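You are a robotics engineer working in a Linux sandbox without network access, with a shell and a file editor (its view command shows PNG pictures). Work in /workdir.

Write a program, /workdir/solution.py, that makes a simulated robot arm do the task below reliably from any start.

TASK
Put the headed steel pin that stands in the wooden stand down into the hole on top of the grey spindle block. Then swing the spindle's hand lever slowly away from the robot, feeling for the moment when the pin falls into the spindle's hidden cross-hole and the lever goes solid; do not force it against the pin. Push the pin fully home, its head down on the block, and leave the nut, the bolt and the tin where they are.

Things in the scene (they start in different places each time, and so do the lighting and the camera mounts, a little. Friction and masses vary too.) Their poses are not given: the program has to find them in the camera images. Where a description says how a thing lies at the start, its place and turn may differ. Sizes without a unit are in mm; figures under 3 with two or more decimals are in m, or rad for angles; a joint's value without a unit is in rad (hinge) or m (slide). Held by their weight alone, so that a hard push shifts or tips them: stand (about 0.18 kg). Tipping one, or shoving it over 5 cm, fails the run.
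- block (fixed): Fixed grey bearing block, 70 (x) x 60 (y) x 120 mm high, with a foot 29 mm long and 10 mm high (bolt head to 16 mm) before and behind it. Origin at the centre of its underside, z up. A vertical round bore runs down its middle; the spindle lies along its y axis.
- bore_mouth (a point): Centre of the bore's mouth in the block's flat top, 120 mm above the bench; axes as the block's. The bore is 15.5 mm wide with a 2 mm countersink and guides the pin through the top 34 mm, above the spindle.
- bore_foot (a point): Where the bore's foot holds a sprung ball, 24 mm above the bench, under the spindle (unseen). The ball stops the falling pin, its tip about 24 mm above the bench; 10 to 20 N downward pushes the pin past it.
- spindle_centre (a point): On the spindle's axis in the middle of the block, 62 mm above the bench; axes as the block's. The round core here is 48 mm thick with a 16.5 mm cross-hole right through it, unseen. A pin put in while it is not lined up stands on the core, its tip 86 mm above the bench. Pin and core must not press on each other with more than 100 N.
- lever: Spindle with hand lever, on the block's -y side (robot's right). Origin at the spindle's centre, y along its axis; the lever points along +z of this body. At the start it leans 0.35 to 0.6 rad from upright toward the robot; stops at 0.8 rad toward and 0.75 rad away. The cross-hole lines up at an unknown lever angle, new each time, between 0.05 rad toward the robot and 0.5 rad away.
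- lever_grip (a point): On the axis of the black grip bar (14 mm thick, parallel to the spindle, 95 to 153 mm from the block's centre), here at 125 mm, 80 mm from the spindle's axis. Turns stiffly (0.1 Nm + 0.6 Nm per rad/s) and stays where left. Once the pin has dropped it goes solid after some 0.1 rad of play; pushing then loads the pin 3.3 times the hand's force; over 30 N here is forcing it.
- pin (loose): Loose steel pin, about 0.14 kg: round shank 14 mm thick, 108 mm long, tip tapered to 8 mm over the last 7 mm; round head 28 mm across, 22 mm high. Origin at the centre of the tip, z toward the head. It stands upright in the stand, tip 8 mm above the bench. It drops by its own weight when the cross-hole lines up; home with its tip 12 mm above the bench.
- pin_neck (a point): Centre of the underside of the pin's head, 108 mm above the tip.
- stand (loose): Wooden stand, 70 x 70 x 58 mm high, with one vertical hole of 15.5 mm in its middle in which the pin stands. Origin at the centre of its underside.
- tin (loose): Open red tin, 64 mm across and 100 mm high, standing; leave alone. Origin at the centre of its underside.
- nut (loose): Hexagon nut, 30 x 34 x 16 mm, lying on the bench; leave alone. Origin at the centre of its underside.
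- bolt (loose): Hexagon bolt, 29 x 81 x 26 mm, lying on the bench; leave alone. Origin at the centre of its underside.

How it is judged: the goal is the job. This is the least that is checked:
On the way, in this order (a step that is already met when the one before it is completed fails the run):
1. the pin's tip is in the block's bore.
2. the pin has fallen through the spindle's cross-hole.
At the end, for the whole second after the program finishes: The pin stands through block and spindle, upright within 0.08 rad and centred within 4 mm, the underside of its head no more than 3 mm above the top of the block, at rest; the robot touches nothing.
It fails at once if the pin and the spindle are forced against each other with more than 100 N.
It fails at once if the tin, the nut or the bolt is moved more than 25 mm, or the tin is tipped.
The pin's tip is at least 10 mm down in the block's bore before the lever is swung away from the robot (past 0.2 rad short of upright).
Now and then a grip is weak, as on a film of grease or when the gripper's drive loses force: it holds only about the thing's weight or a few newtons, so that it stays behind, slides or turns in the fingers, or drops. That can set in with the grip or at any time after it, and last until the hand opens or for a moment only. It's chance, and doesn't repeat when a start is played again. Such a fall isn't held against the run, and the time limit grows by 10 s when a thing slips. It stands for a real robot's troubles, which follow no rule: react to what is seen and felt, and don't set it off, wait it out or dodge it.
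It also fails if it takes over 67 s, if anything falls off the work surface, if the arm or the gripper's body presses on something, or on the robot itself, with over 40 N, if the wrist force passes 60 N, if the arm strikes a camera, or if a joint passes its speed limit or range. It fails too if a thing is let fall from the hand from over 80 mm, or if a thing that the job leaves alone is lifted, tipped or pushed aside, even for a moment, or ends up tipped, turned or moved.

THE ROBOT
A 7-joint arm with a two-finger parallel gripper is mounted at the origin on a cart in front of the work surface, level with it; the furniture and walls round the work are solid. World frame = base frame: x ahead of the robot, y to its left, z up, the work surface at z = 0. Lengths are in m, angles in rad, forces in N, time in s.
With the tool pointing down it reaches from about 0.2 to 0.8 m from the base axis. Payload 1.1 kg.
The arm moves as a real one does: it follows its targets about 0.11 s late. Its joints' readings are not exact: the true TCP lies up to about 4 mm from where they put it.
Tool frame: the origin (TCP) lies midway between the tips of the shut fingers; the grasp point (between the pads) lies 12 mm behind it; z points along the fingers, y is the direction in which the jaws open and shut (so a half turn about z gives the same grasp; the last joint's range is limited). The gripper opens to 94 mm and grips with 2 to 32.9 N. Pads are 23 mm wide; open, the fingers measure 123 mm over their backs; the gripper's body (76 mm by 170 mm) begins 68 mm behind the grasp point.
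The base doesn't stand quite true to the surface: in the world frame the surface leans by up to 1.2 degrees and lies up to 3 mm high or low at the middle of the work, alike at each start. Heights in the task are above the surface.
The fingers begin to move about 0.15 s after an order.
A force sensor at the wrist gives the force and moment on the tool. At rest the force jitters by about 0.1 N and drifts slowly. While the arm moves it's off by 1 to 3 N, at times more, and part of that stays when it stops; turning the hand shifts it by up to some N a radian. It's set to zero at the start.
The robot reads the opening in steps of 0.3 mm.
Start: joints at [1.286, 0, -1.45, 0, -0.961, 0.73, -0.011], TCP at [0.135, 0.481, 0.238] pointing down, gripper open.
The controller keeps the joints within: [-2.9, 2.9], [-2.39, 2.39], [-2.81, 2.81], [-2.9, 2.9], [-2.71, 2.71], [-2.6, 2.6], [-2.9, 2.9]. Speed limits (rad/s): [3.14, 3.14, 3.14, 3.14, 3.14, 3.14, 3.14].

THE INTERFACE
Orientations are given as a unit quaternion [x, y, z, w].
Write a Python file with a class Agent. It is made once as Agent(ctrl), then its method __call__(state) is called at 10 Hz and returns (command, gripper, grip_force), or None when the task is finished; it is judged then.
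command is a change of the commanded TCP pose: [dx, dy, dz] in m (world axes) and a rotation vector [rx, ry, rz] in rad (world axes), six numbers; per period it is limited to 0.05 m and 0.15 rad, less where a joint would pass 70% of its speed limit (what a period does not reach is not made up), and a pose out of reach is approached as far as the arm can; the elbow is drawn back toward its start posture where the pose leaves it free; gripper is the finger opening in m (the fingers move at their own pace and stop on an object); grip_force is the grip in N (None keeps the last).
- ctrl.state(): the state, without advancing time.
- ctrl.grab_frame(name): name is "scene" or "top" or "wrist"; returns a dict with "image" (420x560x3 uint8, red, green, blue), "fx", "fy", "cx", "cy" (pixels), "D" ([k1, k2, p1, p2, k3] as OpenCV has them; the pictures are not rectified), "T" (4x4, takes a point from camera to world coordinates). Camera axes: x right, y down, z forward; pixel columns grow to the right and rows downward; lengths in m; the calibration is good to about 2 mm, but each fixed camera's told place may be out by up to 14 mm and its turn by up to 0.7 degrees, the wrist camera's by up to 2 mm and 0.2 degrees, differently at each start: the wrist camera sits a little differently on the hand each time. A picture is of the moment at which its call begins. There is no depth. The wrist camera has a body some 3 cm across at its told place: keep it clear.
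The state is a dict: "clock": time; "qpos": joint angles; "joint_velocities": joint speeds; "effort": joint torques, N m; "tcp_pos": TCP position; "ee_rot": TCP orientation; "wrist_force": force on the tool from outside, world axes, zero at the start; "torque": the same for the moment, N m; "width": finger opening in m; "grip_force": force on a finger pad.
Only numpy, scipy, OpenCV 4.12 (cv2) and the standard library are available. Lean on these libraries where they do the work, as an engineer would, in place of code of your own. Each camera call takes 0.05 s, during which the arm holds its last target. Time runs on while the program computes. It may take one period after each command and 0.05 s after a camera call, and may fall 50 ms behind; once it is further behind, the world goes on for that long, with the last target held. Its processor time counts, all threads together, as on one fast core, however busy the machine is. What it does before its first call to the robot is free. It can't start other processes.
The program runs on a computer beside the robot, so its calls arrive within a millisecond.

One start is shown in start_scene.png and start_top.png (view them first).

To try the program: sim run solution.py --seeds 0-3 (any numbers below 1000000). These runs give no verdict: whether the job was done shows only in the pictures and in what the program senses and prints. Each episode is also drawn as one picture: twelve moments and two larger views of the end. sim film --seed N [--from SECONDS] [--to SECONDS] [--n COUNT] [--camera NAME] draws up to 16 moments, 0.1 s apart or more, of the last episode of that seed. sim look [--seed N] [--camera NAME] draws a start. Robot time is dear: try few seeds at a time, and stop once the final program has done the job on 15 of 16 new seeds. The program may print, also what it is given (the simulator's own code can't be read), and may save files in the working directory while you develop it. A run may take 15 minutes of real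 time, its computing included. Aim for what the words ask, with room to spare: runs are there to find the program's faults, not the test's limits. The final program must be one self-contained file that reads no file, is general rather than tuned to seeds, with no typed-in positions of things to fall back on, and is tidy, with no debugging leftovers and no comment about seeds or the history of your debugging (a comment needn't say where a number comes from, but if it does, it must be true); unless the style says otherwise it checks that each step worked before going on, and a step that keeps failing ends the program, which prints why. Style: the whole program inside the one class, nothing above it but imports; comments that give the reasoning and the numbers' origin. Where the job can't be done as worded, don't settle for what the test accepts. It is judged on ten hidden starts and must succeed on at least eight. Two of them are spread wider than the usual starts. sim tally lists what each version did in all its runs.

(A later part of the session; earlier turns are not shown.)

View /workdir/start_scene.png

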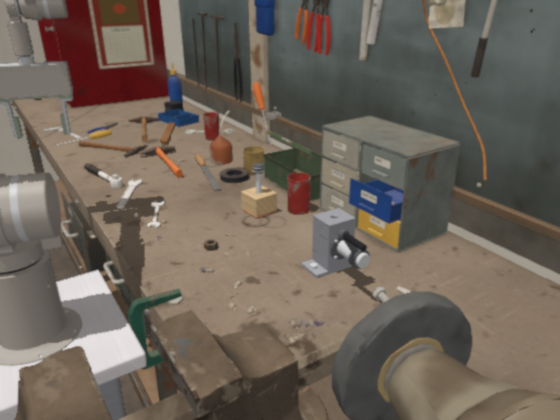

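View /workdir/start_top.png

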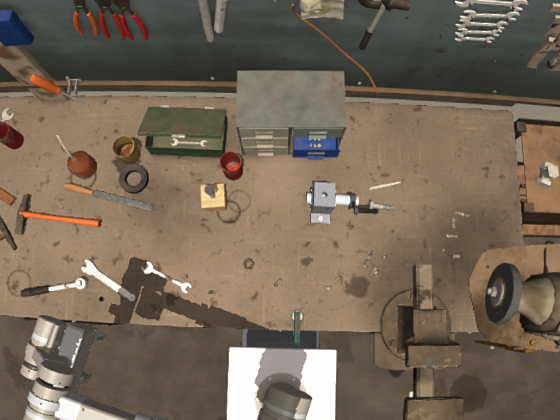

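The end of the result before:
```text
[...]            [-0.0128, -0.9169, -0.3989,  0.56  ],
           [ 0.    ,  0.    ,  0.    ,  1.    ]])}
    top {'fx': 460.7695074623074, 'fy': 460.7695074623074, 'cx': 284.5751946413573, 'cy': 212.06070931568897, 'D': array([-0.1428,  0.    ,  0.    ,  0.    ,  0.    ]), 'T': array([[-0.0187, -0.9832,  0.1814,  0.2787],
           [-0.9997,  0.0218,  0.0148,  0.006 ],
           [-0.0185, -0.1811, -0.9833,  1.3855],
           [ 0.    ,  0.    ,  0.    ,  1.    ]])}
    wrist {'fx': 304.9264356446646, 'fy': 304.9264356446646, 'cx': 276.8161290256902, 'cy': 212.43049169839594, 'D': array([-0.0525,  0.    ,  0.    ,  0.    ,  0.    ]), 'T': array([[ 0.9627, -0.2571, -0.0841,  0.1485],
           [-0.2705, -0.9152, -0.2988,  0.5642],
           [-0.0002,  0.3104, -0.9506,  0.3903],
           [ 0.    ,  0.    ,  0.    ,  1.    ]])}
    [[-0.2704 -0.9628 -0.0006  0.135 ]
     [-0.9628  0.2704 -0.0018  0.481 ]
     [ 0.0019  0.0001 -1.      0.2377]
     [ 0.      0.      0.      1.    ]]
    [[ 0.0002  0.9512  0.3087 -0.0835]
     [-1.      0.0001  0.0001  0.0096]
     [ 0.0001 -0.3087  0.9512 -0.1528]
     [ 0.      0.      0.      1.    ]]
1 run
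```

```bash
cd /workdir; time (for s in $(seq 7 30); do sim look --seed $s --camera top >/dev/null; done); python3 -c "
import cv2,numpy as np
I=[cv2.resize(cv2.imread(f'pics/look_{i}.png')[120:320,110:410],None,fx=1.3,fy=1.3,interpolation=cv2.INTER_CUBIC) for i in range(9,33)]
cv2.imwrite('m.png',np.vstack([np.hstack(I[k:k+4]) for k in range(0,24,4)]))"
```

View /workdir/m.png

```text

real	2m23.470s
user	0m0.745s
sys	0m0.265s
```

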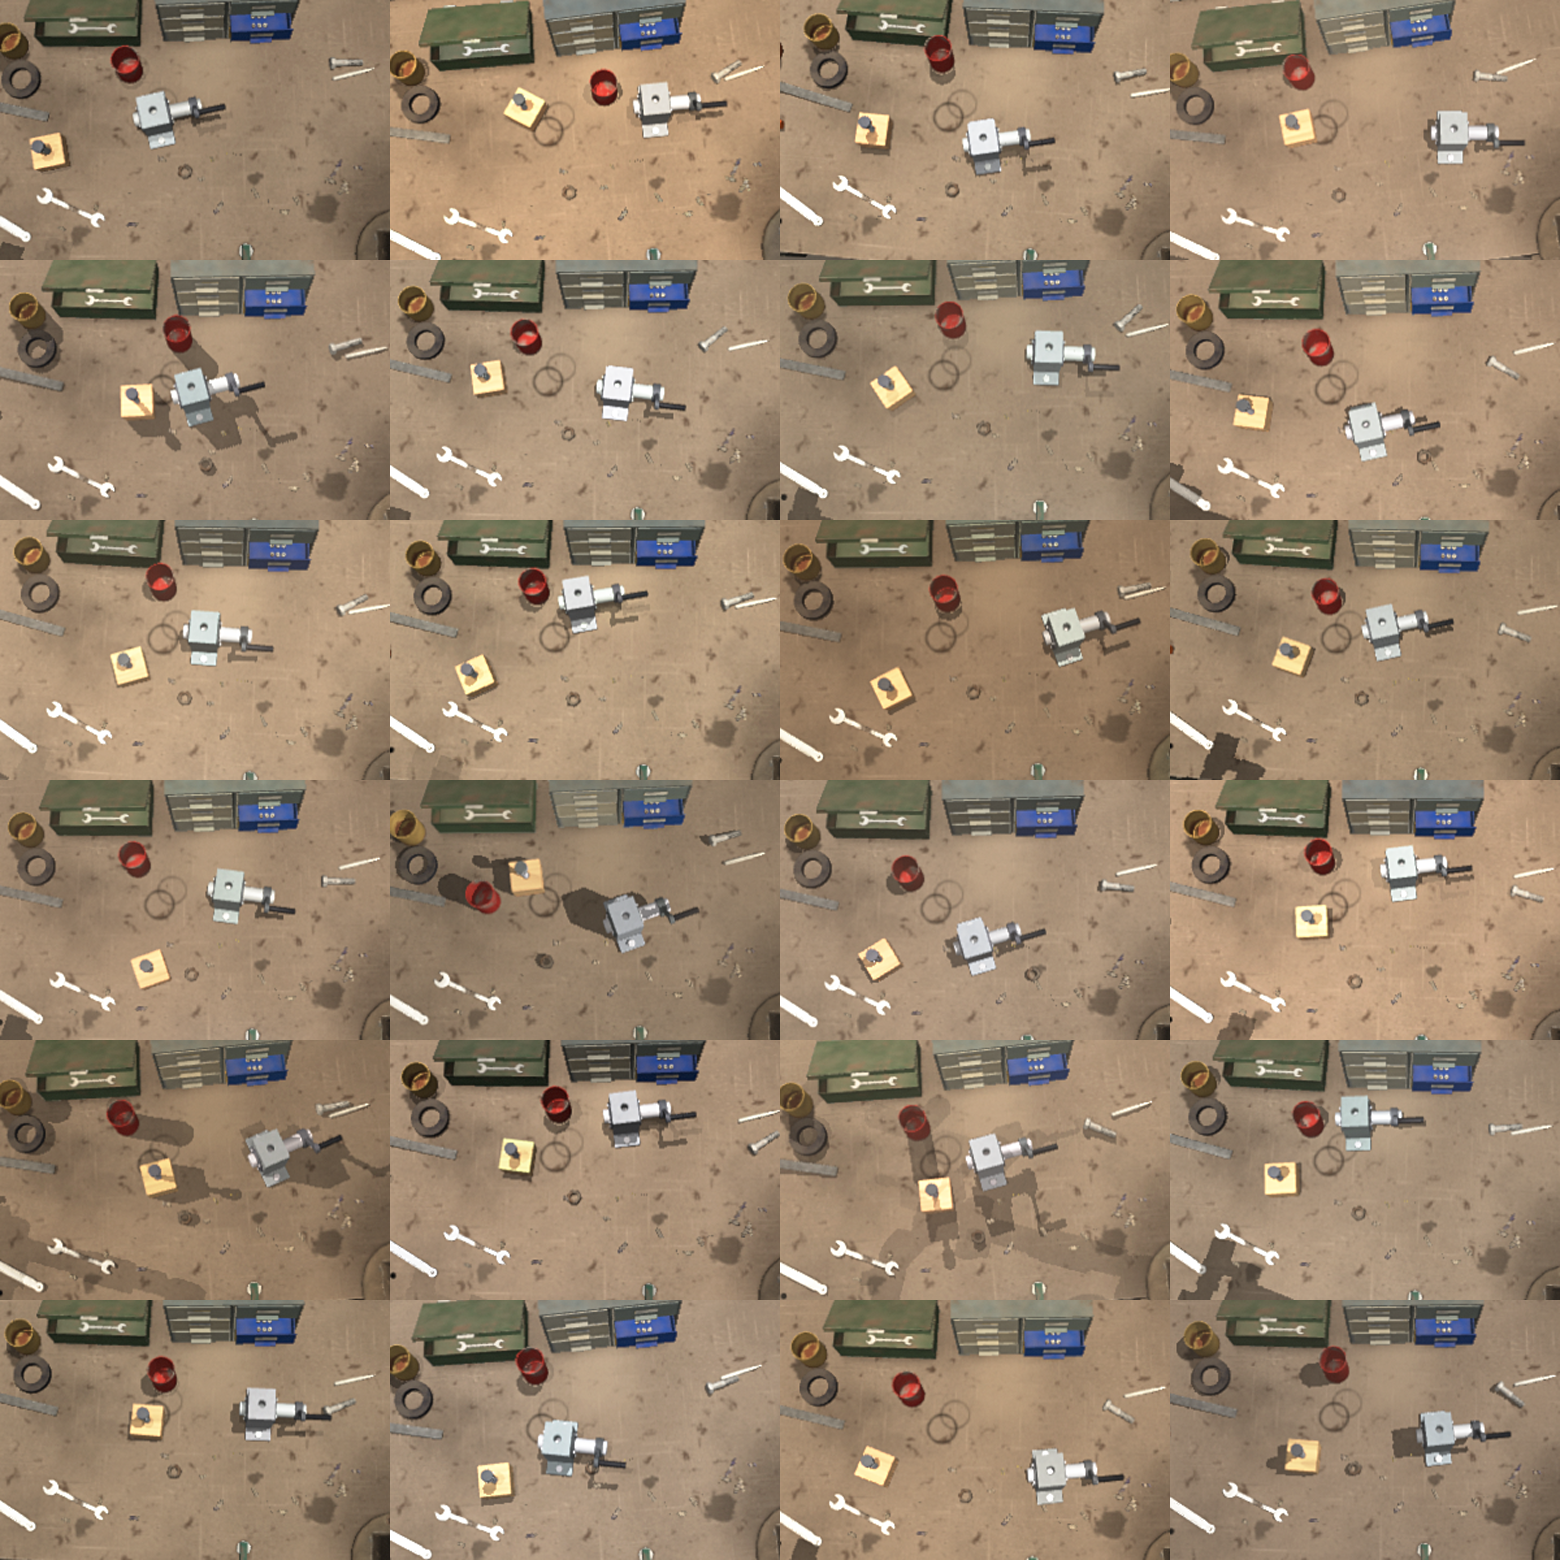

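```bash
cd /workdir; cat > top.py <<'E'
import cv2,numpy as np,pickle,glob,time
from scipy.spatial.transform import Rotation as R
def project(f,P):
    T=np.asarray(f['T']);Q=(np.asarray(P,float)-T[:3,3])@T[:3,:3]
    xy=Q[...,:2]/Q[...,2:]; r2=(xy**2).sum(-1,keepdims=True)
    return xy*(1+f['D'][0]*r2)*[f['fx'],f['fy']]+[f['cx'],f['cy']]
def plan(f,z,xs,ys):
    X,Y=np.meshgrid(xs,ys,indexing='ij')
    uv=project(f,np.dstack([X,Y,X*0+z])).astype(np.float32)
    return cv2.remap(f['image'],uv,None,cv2.INTER_LINEAR,borderMode=cv2.BORDER_REPLICATE)
def feats(im):
    L=np.log(im.astype(np.float32)+8); L-=np.median(L.reshape(-1,3),0)
    return L
def coarse(f):
    st=.003; xs=np.arange(.18,.80,st); ys=np.arange(-.40,.50,st)
    g=np.arange(-25,26)*st; U,V=np.meshgrid(g,g,indexing='ij')
    def corr(a,m): return cv2.filter2D(a,-1,(m/m.sum()).astype(np.float32))
    out=[]
    im=plan(f,.058,xs,ys);L=feats(im)
    wood=np.clip(L[...,1]/.35,0,1)*np.clip((L[...,:2].mean(2)-L[...,2])/.12,0,1)
    r=np.hypot(U,V)
    s=corr(wood,r<.036)-corr(wood,(r>.052)&(r<.07))
    i,j=np.unravel_index(s.argmax(),s.shape); out.append((xs[i],ys[j],s.max()))
    s2=s.copy();s2[max(i-20,0):i+20,max(j-20,0):j+20]=0; out.append(s2.max())
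    im=plan(f,.12,xs,ys);L=feats(im);lum=L.mean(2)
    grey=np.clip((L[...,2]-L[...,0])/.25,0,1)*np.clip((lum+.2)/.3,0,1)
    hole=np.clip((corr(lum,(r>.012)&(r<.022))-corr(lum,r<.006))/.3,0,1)
    best=None;S=[]
    yaws=np.arange(-.8,.81,.1)
    for a in yaws:
        u,v=U*np.cos(a)+V*np.sin(a),-U*np.sin(a)+V*np.cos(a)
        top=(abs(u)<.033)&(abs(v)<.028)&(r>.011)
        sp=(abs(u)<.014)&(v<-.035)&(v>-.065)
        free=(abs(u)<.05)&(v>.052)|(abs(u-0)>.036)&(abs(u)<.06)&(v<-.04)
        S.append((corr(grey,top)+.3*corr(grey,sp)-corr(grey,free))*(.3+.7*hole))
    S=np.array(S);k,i,j=np.unravel_index(S.argmax(),S.shape);out.append((xs[i],ys[j],yaws[k],S.max()))
    s2=S.max(0);s2[max(i-6,0):i+6,max(j-6,0):j+6]=0; out.append(s2.max())
    return out
if __name__=='__main__':
    f=pickle.load(open(glob.glob('d/p0*')[0],'rb'))['top']
    for n in ['start_top.png']+[f'pics/look_{i}.png' for i in list(range(1,7))+list(range(9,33))]:
        f['image']=cv2.imread(n)[...,::-1].copy();t=time.time();o=coarse(f)
        print(n,*[np.round(x,3) for x in o],project(f,[o[2][0],o[2][1],.12]).round(),round(time.time()-t,2))
E
python3 top.py
```

```text
start_top.png [0.573 0.239 0.7  ] 0.028 [ 0.561 -0.088 -0.3    1.248] 0.873 [324. 194.] 1.1
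pics/look_1.png [0.582 0.329 0.339] 0.025 [ 0.615  0.02  -0.3    1.251] 0.818 [286. 176.] 1.12
pics/look_2.png [0.54  0.278 0.133] 0.02 [ 0.567 -0.04  -0.3    1.204] 0.845 [307. 192.] 1.12
pics/look_3.png [0.444 0.296 0.187] 0.017 [ 0.567  0.029 -0.3    1.269] 0.92 [283. 193.] 1.11
pics/look_4.png [0.363 0.344 0.108] 0.029 [ 0.507  0.11  -0.     1.261] 0.88 [254. 215.] 1.09
pics/look_5.png [0.549 0.272 0.159] 0.023 [0.474 0.047 0.1   1.255] 0.897 [277. 226.] 1.07
pics/look_6.png [0.495 0.293 0.394] 0.013 [ 0.534  0.083 -0.2    1.277] 0.875 [264. 205.] 1.09
pics/look_9.png [0.462 0.434 0.686] 0.041 [0.537 0.185 0.1   1.258] 0.879 [228. 205.] 1.08
pics/look_10.png [0.546 0.233 0.102] 0.021 [ 0.558 -0.058 -0.1    1.242] 0.904 [314. 195.] 1.1
pics/look_11.png [0.504 0.335 0.286] 0.026 [ 0.474  0.077 -0.     1.269] 0.787 [266. 226.] 1.09
pics/look_12.png [0.51  0.254 0.458] 0.029 [ 0.492 -0.097 -0.2    1.268] 0.915 [329. 218.] 1.08
pics/look_13.png [0.489 0.227 0.227] 0.047 [0.498 0.101 0.1   1.27 ] 0.808 [257. 218.] 1.09
pics/look_14.png [0.537 0.323 0.3  ] 0.02 [ 0.504  0.026 -0.3    1.279] 0.959 [284. 215.] 1.09
pics/look_15.png [0.513 0.287 0.569] 0.044 [ 0.582 -0.067 -0.2    1.274] 0.865 [317. 187.] 1.08
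pics/look_16.png [0.459 0.356 0.467] 0.024 [ 0.423  0.092 -0.     1.231] 1.001 [261. 244.] 1.09
pics/look_17.png [0.462 0.251 0.162] 0.01 [ 0.543  0.074 -0.3    1.251] 0.889 [267. 202.] 1.11
pics/look_18.png [0.459 0.359 0.304] 0.03 [ 0.615  0.11  -0.     1.233] 0.787 [254. 177.] 1.1
pics/look_19.png [0.423 0.29  0.534] 0.017 [ 0.54  -0.103  0.1    1.273] 0.934 [330. 201.] 1.1
pics/look_20.png [0.492 0.266 0.579] 0.023 [ 0.552  0.062 -0.     1.244] 0.871 [271. 198.] 1.08
pics/look_21.png [0.372 0.203 0.587] 0.019 [ 0.546  0.023 -0.4    1.238] 0.918 [285. 200.] 1.08
pics/look_22.png [0.582 0.23  0.725] 0.031 [0.477 0.008 0.2   1.268] 0.791 [291. 224.] 1.1
pics/look_23.png [0.399 0.311 0.339] 0.029 [0.432 0.098 0.1   1.267] 0.96 [259. 241.] 1.1
pics/look_24.png [0.468 0.215 0.095] 0.019 [ 0.594  0.017 -0.1    1.248] 0.86 [287. 184.] 1.09
pics/look_25.png [0.489 0.185 0.74 ] 0.046 [ 0.537 -0.067  0.2    1.267] 0.946 [317. 203.] 1.08
pics/look_26.png [0.537 0.254 0.447] 0.021 [ 0.63   0.008 -0.1    1.247] 0.842 [290. 171.] 1.09
pics/look_27.png [0.441 0.194 0.308] 0.03 [0.531 0.068 0.1   1.259] 0.868 [269. 206.] 1.08
pics/look_28.png [0.498 0.293 0.33 ] 0.018 [ 0.621  0.116 -0.2    1.22 ] 0.834 [252. 175.] 1.07
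pics/look_29.png [0.528 0.209 0.575] 0.026 [ 0.543 -0.052 -0.2    1.247] 0.86 [312. 201.] 1.07
pics/look_30.png [0.387 0.302 0.333] 0.016 [ 0.474  0.152 -0.2    1.243] 0.764 [239. 227.] 1.08
pics/look_31.png [0.432 0.323 0.311] 0.028 [ 0.408 -0.067 -0.1    1.259] 0.932 [319. 249.] 1.08
pics/look_32.png [0.45  0.239 0.713] 0.022 [ 0.489 -0.064 -0.     1.267] 0.84 [317. 220.] 1.08
```

```bash
cd /workdir; sed '/^if __name__/,$d' top.py > probe1.py; cat >> probe1.py <<'E'
np.set_printoptions(precision=4,suppress=True,linewidth=160)
def down(yaw): return R.from_euler('z',yaw)*R.from_matrix([[-1,0,0],[0,1,0],[0,0,-1]])
class Agent:
    def __init__(s,c):
        s.c=c; s.g=s.run(); s.w=.094; s.F=[]; s.log=[]
    def __call__(s,st):
        s.st=st; s.log.append(st)
        try: d=next(s.g)
        except StopIteration:
            pickle.dump((s.F,s.log),open('d/p1_%d.pkl'%(s.F[0]['T'][0][3]*1e6),'wb')); return None
        return d,s.w,30
    def snap(s,n='wrist'):
        st=s.c.state();f=s.c.grab_frame(n);f['st']=st;s.F.append(f);return f
    def move(s,p,r,v=.35,w=1.):
        p=np.array(p);d=p-s.p;a=(r*s.r.inv()).as_rotvec()
        n=int(max(3,np.ceil(15*max(np.linalg.norm(d)/v,np.linalg.norm(a)/w))))
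        u=np.linspace(0,1,n+1);u=u*u*(3-2*u)
        for k in np.diff(u): yield np.r_[d*k,a*k]
        s.p=p;s.r=r
        for k in range(4): yield np.zeros(6)
        print(round(s.st['clock'],1),s.st['tcp_pos']-p,(R.from_quat(s.st['ee_rot'])*r.inv()).as_rotvec(),s.st['qpos'],s.st['wrist_force'])
    def run(s):
        s.p=s.st['tcp_pos'].copy();s.r=R.from_quat(s.st['ee_rot'])
        o=coarse(s.snap('top'));s.snap('scene');print(o)
        a=np.array(o[0][:2]);b=np.array(o[2][:2])
        yield from s.move([*(a-[.02,0]),.27],down(0));s.snap()
        yield from s.move([*(a-[.02,0]),.19],down(0));s.snap()
        yield from s.move([*(a-[.08,0]),.19],down(0));s.snap()
        yield from s.move([*(a+[.02,0]),.19],down(0));s.snap()
        yield from s.move([*(b-[.04,0.04]),.25],down(0));s.snap()
        yield from s.move([*(b-[.04,0.04]),.19],down(0));s.snap()
        s.w=0
        yield from s.move([*(b+[0,0]),.19],down(0));s.snap();s.snap('scene');s.snap('top')
        yield from s.move([*(b+[0,-.12]),.19],down(0));s.snap();s.snap('scene');s.snap('top')
        yield from s.move([*(b+[0,-.12]),.19],down(1.57));s.snap();s.snap('scene');s.snap('top')
E
sim run probe1.py --seeds 1
```

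```text
seed 1: ran (14.77 s, 0.62 s of it while the program computed)
  peaks (forces smoothed over 0.04 s; joint_speed as a share of its limit): {'wrist_N': 1.54, 'joint_speed': 0.31}
  printed:
    [(np.float64(0.5820000000000003), np.float64(0.3290000000000006), np.float32(0.3389024)), np.float32(0.025351219), (np.float64(0.6150000000000004), np.float64(0.02000000000000035), np.float64(-0.30000000000000016), np.float32(1.2511411)), np.float32(0.81778806)]
    3.1 [-0.0004  0.0005  0.0014] [ 0.001  -0.0016  0.0001] [ 0.5225  0.4344 -0.922   0.0001 -0.7984  0.985   0.5224] [-3.502   0.1489  0.109 ]
    4.0 [0.001  0.0007 0.002 ] [ 0.0006 -0.0038 -0.0001] [ 0.5225  0.4399 -1.0744 -0.0013 -0.7722  0.8515  0.5225] [-3.365   0.2216 -0.1411]
    4.7 [ 0.0018 -0.0008 -0.0013] [-0.0014 -0.0003 -0.003 ] [ 0.5695  0.2962 -1.248  -0.0013 -0.8256  0.7722  0.5725] [-3.364   0.0931 -0.4235]
    5.7 [-0.0016  0.0017  0.0024] [ 0.0001 -0.003   0.0024] [ 0.4965  0.542  -0.9475 -0.0013 -0.737   0.9123  0.494 ] [-3.7435 -0.0349  0.0196]
    7.7 [-0.0002 -0.0004 -0.    ] [-0.0013 -0.0005 -0.0008] [-0.0438  0.2091 -1.2186 -0.0013 -0.8817  0.8316 -0.0432] [-3.4416  0.2675  0.1625]
    8.5 [ 0.0003 -0.0005  0.0031] [-0.0015 -0.0043 -0.0006] [-0.0438  0.2185 -1.3248 -0.0013 -0.8558  0.7381 -0.0432] [-3.4766  0.0171  0.0007]
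    9.2 [-0.0009 -0.0008 -0.0014] [-0.0002  0.0021 -0.0014] [ 0.0228  0.3364 -1.2017 -0.0002 -0.8161  0.7896  0.0243] [-3.3403 -0.0207  0.1817]
    10.4 [0.0003 0.0017 0.0012] [ 0.0007 -0.0025  0.0014] [-0.1676  0.3562 -1.1737  0.0011 -0.8081  0.8012 -0.1689] [-3.4024  0.1309 -0.0074]
    13.3 [0.0003 0.0001 0.0009] [ 0.001  -0.0005  0.    ] [-0.1701  0.359  -1.171   0.0011 -0.8081  0.8031 -1.7401] [0.569  0.709  0.2021]
seed 1 drawn, picture: /workdir/pics/film_2_1.png
1 run
```

```bash
cd /workdir; cat > show.py <<'E'
import pickle,sys,cv2,numpy as np
F=pickle.load(open(sys.argv[1],'rb'))[0]
idx=eval(sys.argv[2]) if len(sys.argv)>2 else range(len(F))
I=[F[i]['image'][...,::-1] for i in idx]
while len(I)%3:I.append(I[0]*0)
cv2.imwrite('m.png',np.vstack([np.hstack(I[k:k+3]) for k in range(0,len(I),3)]))
E
python3 show.py d/p1_* 'range(2,17)'
```

View /workdir/m.png

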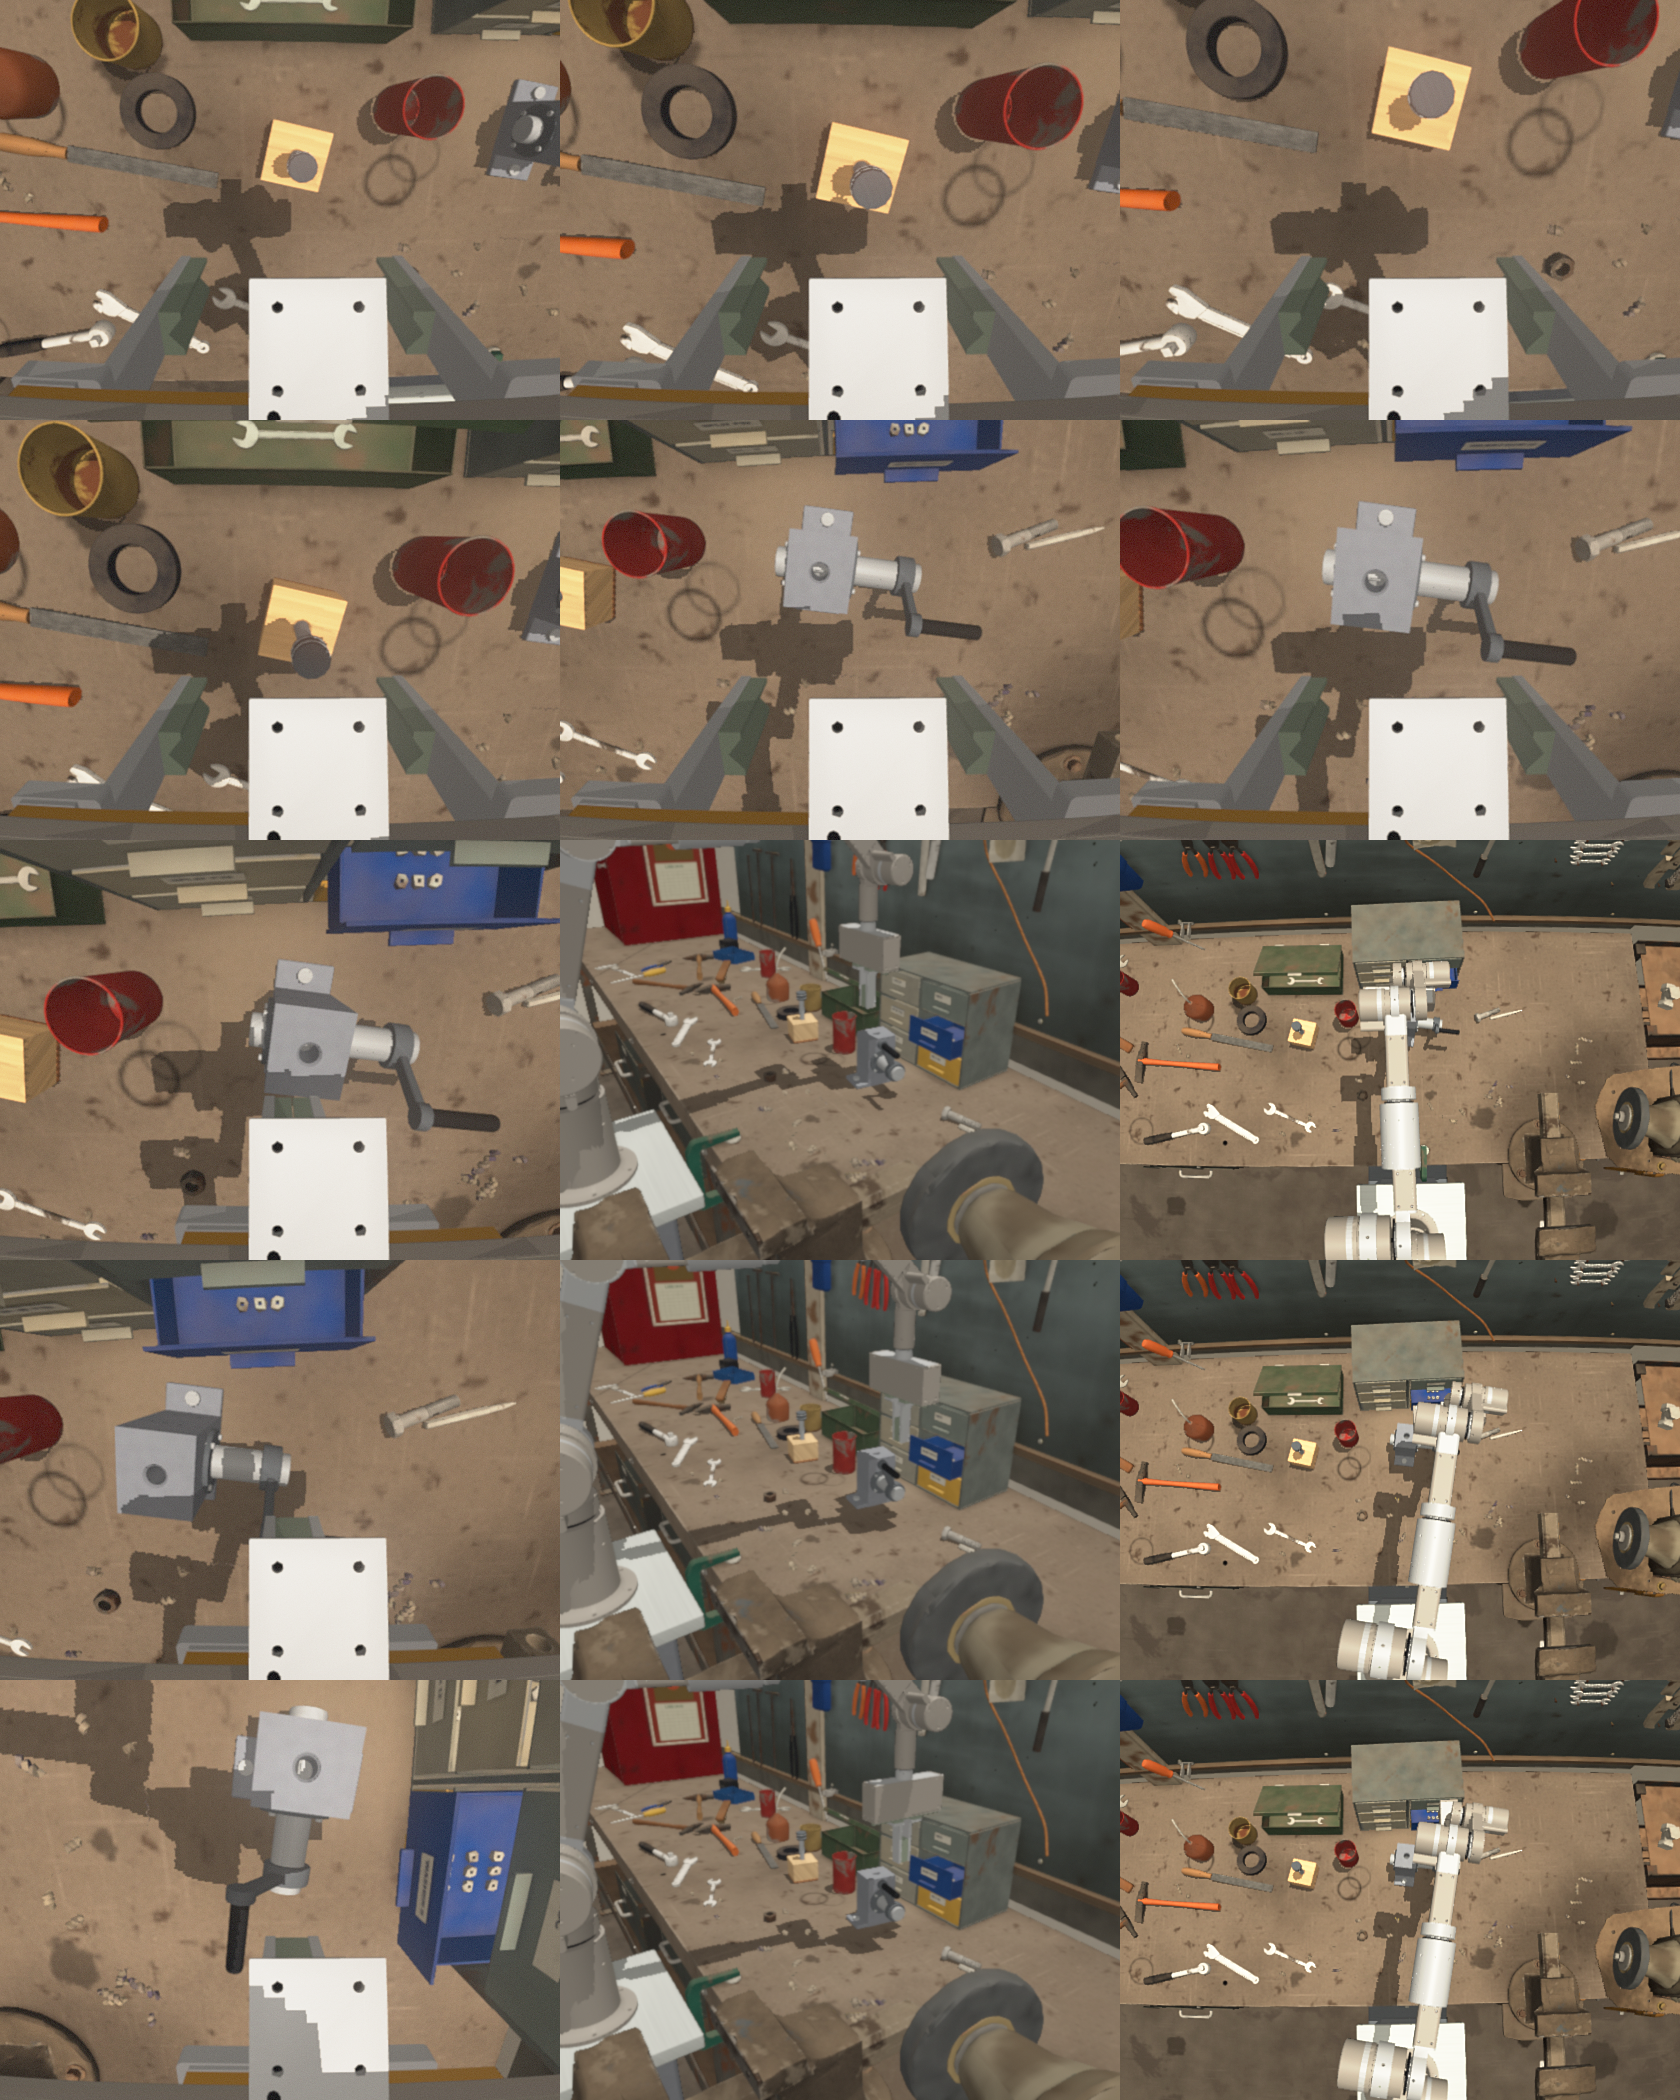

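```bash
cd /workdir; python3 -c "
import pickle,glob,numpy as np,cv2
np.set_printoptions(precision=4,suppress=True,linewidth=160)
F,L=pickle.load(open(glob.glob('d/p1_*')[0],'rb'))
for s in L[20:]: print(round(s['clock'],2),s['tcp_pos'],s['wrist_force'].round(1),s['torque'].round(2),s['width'])
c=lambda i,x,y:cv2.resize(F[i]['image'][y:y+160,x:x+160,::-1],None,fx=4,fy=4,interpolation=cv2.INTER_CUBIC)
cv2.imwrite('m.png',np.vstack([np.hstack([c(3,220,90),c(4,220,20),c(5,220,130)]),np.hstack([c(7,190,70),c(8,230,130),c(14,230,10)])]))
"
```

View /workdir/m.png

```text
2.72 [0.5558 0.3303 0.2727] [-2.9 -0.4  0.3] [ 0.   -0.02  0.01] 0.09396
2.82 [0.5603 0.3292 0.2722] [-3.5 -0.1  0.3] [-0.    0.    0.02] 0.09396
2.92 [0.5611 0.3293 0.2717] [-3.6  0.3  0. ] [0.02 0.03 0.02] 0.09396
3.02 [0.5614 0.3294 0.2715] [-3.6  0.2 -0.1] [0.02 0.04 0.01] 0.09396
3.12 [0.5616 0.3295 0.2714] [-3.5  0.1  0.1] [0.02 0.02 0.01] 0.09396
3.27 [0.5621 0.3298 0.2711] [-4.1 -0.1  0.4] [-0.01  0.06  0.  ] 0.09396
3.37 [0.5651 0.3315 0.2614] [-3.8  0.1  1. ] [0.01 0.   0.01] 0.09396
3.47 [0.5646 0.3313 0.2362] [-3.5  0.2  0.3] [0.01 0.03 0.02] 0.09396
3.57 [0.5634 0.3306 0.2111] [-4.2 -0.2 -1.8] [-0.01  0.04  0.  ] 0.09396
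3.67 [0.5625 0.3301 0.1961] [-3.8  0.3 -1.3] [-0.01  0.01  0.02] 0.09396
3.77 [0.5627 0.33   0.1929] [-3.5  0.4 -0.4] [0.01 0.02 0.01] 0.09396
3.87 [0.5633 0.3299 0.1926] [-3.6  0.4 -0.2] [0.02 0.03 0.02] 0.09396
3.97 [0.563  0.3297 0.192 ] [-3.4  0.2 -0.1] [0.01 0.04 0.02] 0.09396
4.12 [0.562  0.3291 0.189 ] [-2.5  0.4  0.2] [ 0.05 -0.01  0.01] 0.09396
4.22 [0.5503 0.3258 0.185 ] [-2.  -0.6 -0.3] [-0.01 -0.07  0.01] 0.09396
4.32 [0.5261 0.3247 0.1854] [-3.5 -0.4 -0.3] [0.01 0.08 0.  ] 0.09396
4.42 [0.5099 0.3251 0.1878] [-4.2 -0.3  0.4] [0.   0.12 0.01] 0.09396
4.52 [0.506  0.3264 0.1889] [-3.2  0.1  0.1] [0.02 0.04 0.  ] 0.09396
4.62 [0.5048 0.3275 0.1888] [-3.3 -0.   0.1] [0.01 0.04 0.02] 0.09396
4.72 [0.5038 0.3282 0.1887] [-3.4  0.1 -0.4] [0.01 0.03 0.02] 0.09396
4.87 [0.5032 0.3288 0.1895] [-3.6 -0.3 -0.4] [-0.    0.08  0.01] 0.09396
4.97 [0.5081 0.3306 0.1915] [-5.4 -0.8  0.1] [-0.    0.15  0.02] 0.09396
5.07 [0.5299 0.3334 0.1932] [-4.7 -0.2  0.3] [0.01 0.06 0.01] 0.09396
5.17 [0.5578 0.3342 0.1926] [-3.5 -0.2  0.2] [0.03 0.01 0.01] 0.09396
5.27 [0.582  0.3342 0.1911] [-2.2  0.3 -0.7] [ 0.02 -0.06  0.02] 0.09396
5.37 [0.5941 0.3337 0.1897] [-2.8  0.1 -0.1] [ 0.02 -0.02  0.02] 0.09396
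5.47 [0.5973 0.3326 0.1903] [-3.7  0.1 -0. ] [0.   0.02 0.02] 0.09396
5.57 [0.599  0.3316 0.1918] [-3.   0.4  0.4] [0.01 0.05 0.01] 0.09396
5.67 [0.6004 0.3307 0.1924] [-3.7 -0.   0. ] [0.01 0.03 0.01] 0.09396
5.82 [0.6015 0.3293 0.1916] [-3.8  0.3 -0.2] [0.03 0.03 0.01] 0.09396
5.92 [0.6031 0.3259 0.1915] [-4.1  0.7 -0.4] [0.04 0.05 0.  ] 0.09396
6.02 [0.6035 0.3158 0.1916] [-3.2  1.4 -0.4] [0.06 0.02 0.03] 0.09396
6.12 [0.6011 0.2981 0.1945] [-3.3  1.1 -0.2] [0.04 0.03 0.01] 0.09396
6.22 [0.5993 0.2759 0.1995] [-3.5  1.3  0.9] [0.04 0.03 0.01] 0.09396
6.32 [0.5974 0.2499 0.2046] [-3.8  0.5 -0.7] [ 0.03  0.03 -0.  ] 0.09396
6.42 [0.5952 0.2208 0.2098] [-3.3  0.9  0.4] [0.03 0.01 0.01] 0.09396
6.52 [0.5928 0.1895 0.2153] [-3.7 -0.1 -0. ] [0.01 0.02 0.01] 0.09396
6.62 [0.5903 0.1572 0.221 ] [-3.7  0.7 -0.7] [ 0.01  0.03 -0.  ] 0.09396
6.72 [0.5878 0.1247 0.2267] [-4.4 -1.4  0.5] [0.02 0.03 0.01] 0.09396
6.82 [0.5854 0.0931 0.2322] [-3.6  0.3 -1.6] [0.01 0.03 0.02] 0.09396
6.92 [0.5831 0.0635 0.2373] [-4.6  0.6 -0.4] [-0.01  0.03  0.  ] 0.09396
7.02 [0.5815 0.0368 0.2418] [-3.6 -0.3 -0.1] [-0.02  0.02  0.02] 0.09396
7.12 [0.5804 0.0141 0.2457] [-4.   1.   0.6] [-0.02  0.01  0.01] 0.09396
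7.22 [ 0.5784 -0.0036  0.2481] [-3.3  0.1 -0.3] [-0.03  0.03  0.  ] 0.09396
7.32 [ 0.5764 -0.0151  0.2492] [-3.8 -0.8  0.2] [-0.03  0.03  0.01] 0.09396
7.42 [ 0.5754 -0.0199  0.2497] [-3.7 -0.3 -0.1] [-0.02  0.01  0.01] 0.09396
7.52 [ 0.5751 -0.0204  0.2498] [-3.7  0.3  0.1] [0.03 0.03 0.02] 0.09396
7.62 [ 0.5749 -0.0204  0.2499] [-3.7  0.5 -0.2] [0.03 0.03 0.  ] 0.09396
7.72 [ 0.5748 -0.0204  0.25  ] [-3.4  0.3  0.2] [0.02 0.03 0.02] 0.09396
7.87 [ 0.5748 -0.0204  0.2495] [-4.   0.2  1.5] [-0.    0.06  0.01] 0.09396
7.97 [ 0.5753 -0.0205  0.2372] [-2.9  0.4  1.2] [0.01 0.03 0.02] 0.09396
8.07 [ 0.5741 -0.0204  0.2151] [-4.4  1.3 -0.8] [0.   0.05 0.02] 0.09396
8.17 [ 0.573  -0.0204  0.1996] [-3.4 -0.1 -1. ] [0.02 0.04 0.01] 0.09396
8.27 [ 0.574  -0.0204  0.195 ] [-3.8  0.1 -0.4] [-0.    0.05  0.01] 0.09396
8.37 [ 0.575  -0.0205  0.194 ] [-3.8 -0.   0.4] [0.02 0.02 0.02] 0.09396
8.47 [ 0.5753 -0.0205  0.1931] [-3.5  0.   0. ] [-0.    0.04  0.01] 0.09396
8.62 [ 0.5761 -0.02    0.1905] [-4.3 -0.4 -0.3] [-0.05  0.08  0.03] 0.09396
8.72 [ 0.5833 -0.0128  0.1875] [-4.7 -0.8 -0.7] [-0.05  0.1   0.01] 0.08961
8.82 [0.6004 0.0025 0.1871] [-2.8 -0.3  0.1] [ 0.04 -0.02  0.01] 0.07192
8.92 [0.6112 0.0139 0.1858] [-3.4  0.9 -0.5] [ 0.07 -0.04  0.02] 0.05191
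9.02 [0.6132 0.0176 0.1866] [-3.5 -0.  -0.5] [0.04 0.03 0.02] 0.03132
9.12 [0.6138 0.0186 0.1879] [-3.5 -0.2  0.1] [0.01 0.02 0.03] 0.01102
9.22 [0.6141 0.0192 0.1886] [-3.3 -0.   0.2] [0.   0.03 0.03] 0.00145
9.47 [0.615  0.02   0.1896] [-3.5  0.2 -0.1] [0.03 0.02 0.01] 0.00058
9.57 [0.6151 0.0158 0.1896] [-3.3  1.8  0.3] [0.12 0.02 0.01] 0.00058
9.67 [ 0.6154 -0.004   0.1896] [-3.2  0.5 -0.4] [0.05 0.05 0.  ] 0.00058
9.77 [ 0.6154 -0.0317  0.1915] [-3.3  0.3  0.6] [0.03 0.04 0.01] 0.00058
9.87 [ 0.6162 -0.06    0.1939] [-2.8 -0.3  0.6] [-0.03  0.02  0.02] 0.00058
9.97 [ 0.6163 -0.0825  0.1942] [-3.8 -0.6 -0.6] [-0.07  0.02  0.01] 0.00058
10.07 [ 0.6159 -0.0945  0.1932] [-3.  -0.4 -0.1] [-0.04  0.02  0.03] 0.00058
10.17 [ 0.6155 -0.0976  0.1921] [-3.4  0.1  0.5] [-0.01  0.03  0.01] 0.00058
10.27 [ 0.6153 -0.098   0.1915] [-3.1  0.2 -0.1] [0.   0.02 0.01] 0.00058
10.37 [ 0.6153 -0.0983  0.1912] [-3.4  0.1 -0. ] [0.   0.04 0.02] 0.00058
10.62 [ 0.6152 -0.099   0.1909] [-3.   0.4 -0. ] [0.01 0.02 0.02] 0.00058
10.72 [ 0.6152 -0.0991  0.1909] [-3.6  0.1  0.1] [0.01 0.04 0.01] 0.00058
10.82 [ 0.6152 -0.0992  0.1908] [-3.5  0.5 -0. ] [0.01 0.03 0.01] 0.00058
10.92 [ 0.6152 -0.0993  0.1908] [-3.1  0.3  0.1] [0.01 0.04 0.  ] 0.00058
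11.02 [ 0.6152 -0.0993  0.1908] [-3.3 -0.   0.2] [ 0.    0.02 -0.  ] 0.00058
11.12 [ 0.6152 -0.0993  0.1908] [-2.9 -0.2  0.2] [-0.    0.03  0.02] 0.00058
11.22 [ 0.6152 -0.0994  0.1908] [-2.8  0.1  0.4] [0.   0.03 0.01] 0.00058
11.32 [ 0.6152 -0.0995  0.1908] [-2.6  0.8  0.3] [0.   0.02 0.01] 0.00058
11.42 [ 0.6152 -0.0995  0.1908] [-2.1 -0.2 -0.4] [-0.    0.02 -0.  ] 0.00058
11.52 [ 0.6153 -0.0996  0.1909] [-2.  -0.8 -0. ] [-0.01  0.01 -0.01] 0.00058
11.62 [ 0.6153 -0.0996  0.1909] [-2.6 -0.5 -0.2] [ 0.01  0.02 -0.  ] 0.00058
11.72 [ 0.6153 -0.0997  0.1909] [-1.5 -1.1  0.2] [-0.    0.02 -0.01] 0.00058
11.82 [ 0.6152 -0.0997  0.1909] [-1.1 -0.2  0.2] [-0.    0.03  0.  ] 0.00058
11.92 [ 0.6152 -0.0998  0.1909] [-1.1 -0.   0.3] [-0.    0.02 -0.01] 0.00058
12.02 [ 0.6153 -0.0998  0.1909] [ 0.2 -0.7 -0.1] [-0.01  0.01 -0.01] 0.00058
12.12 [ 0.6153 -0.0998  0.1909] [-0.3  0.2 -0.3] [-0.    0.01  0.  ] 0.00058
12.22 [ 0.6152 -0.0998  0.1909] [0.  0.1 0.5] [ 0.    0.   -0.01] 0.00058
12.32 [ 0.6153 -0.0999  0.1909] [ 0.  -0.2 -0.2] [ 0.   -0.01  0.01] 0.00058
12.42 [ 0.6153 -0.0999  0.1909] [-0.1 -0.1  0.7] [-0.    0.01  0.  ] 0.00058
12.52 [ 0.6154 -0.0999  0.1909] [-0.1  0.6  0.9] [0.   0.01 0.  ] 0.00058
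12.62 [ 0.6154 -0.0999  0.1909] [0.6 0.6 0.4] [-0. -0. -0.] 0.00058
12.72 [ 0.6153 -0.0999  0.1909] [0.1 0.2 0.5] [ 0.   -0.01 -0.  ] 0.00058
12.82 [ 0.6153 -0.0999  0.1909] [0.8 0.7 0. ] [ 0.   -0.01  0.  ] 0.00058
12.92 [ 0.6153 -0.0999  0.1909] [0.7 0.7 0.4] [ 0.   -0.01  0.  ] 0.00058
13.02 [ 0.6153 -0.0999  0.1909] [0.7 0.4 0.1] [-0.01 -0.    0.01] 0.00058
13.12 [ 0.6153 -0.0999  0.1909] [0.8 0.7 0.1] [-0.   -0.01  0.02] 0.00058
13.22 [ 0.6153 -0.0999  0.1909] [0.9 0.4 0.3] [-0.01 -0.01  0.01] 0.00058
13.32 [ 0.6153 -0.0999  0.1909] [0.6 0.7 0.2] [-0.    0.01  0.03] 0.00058
```

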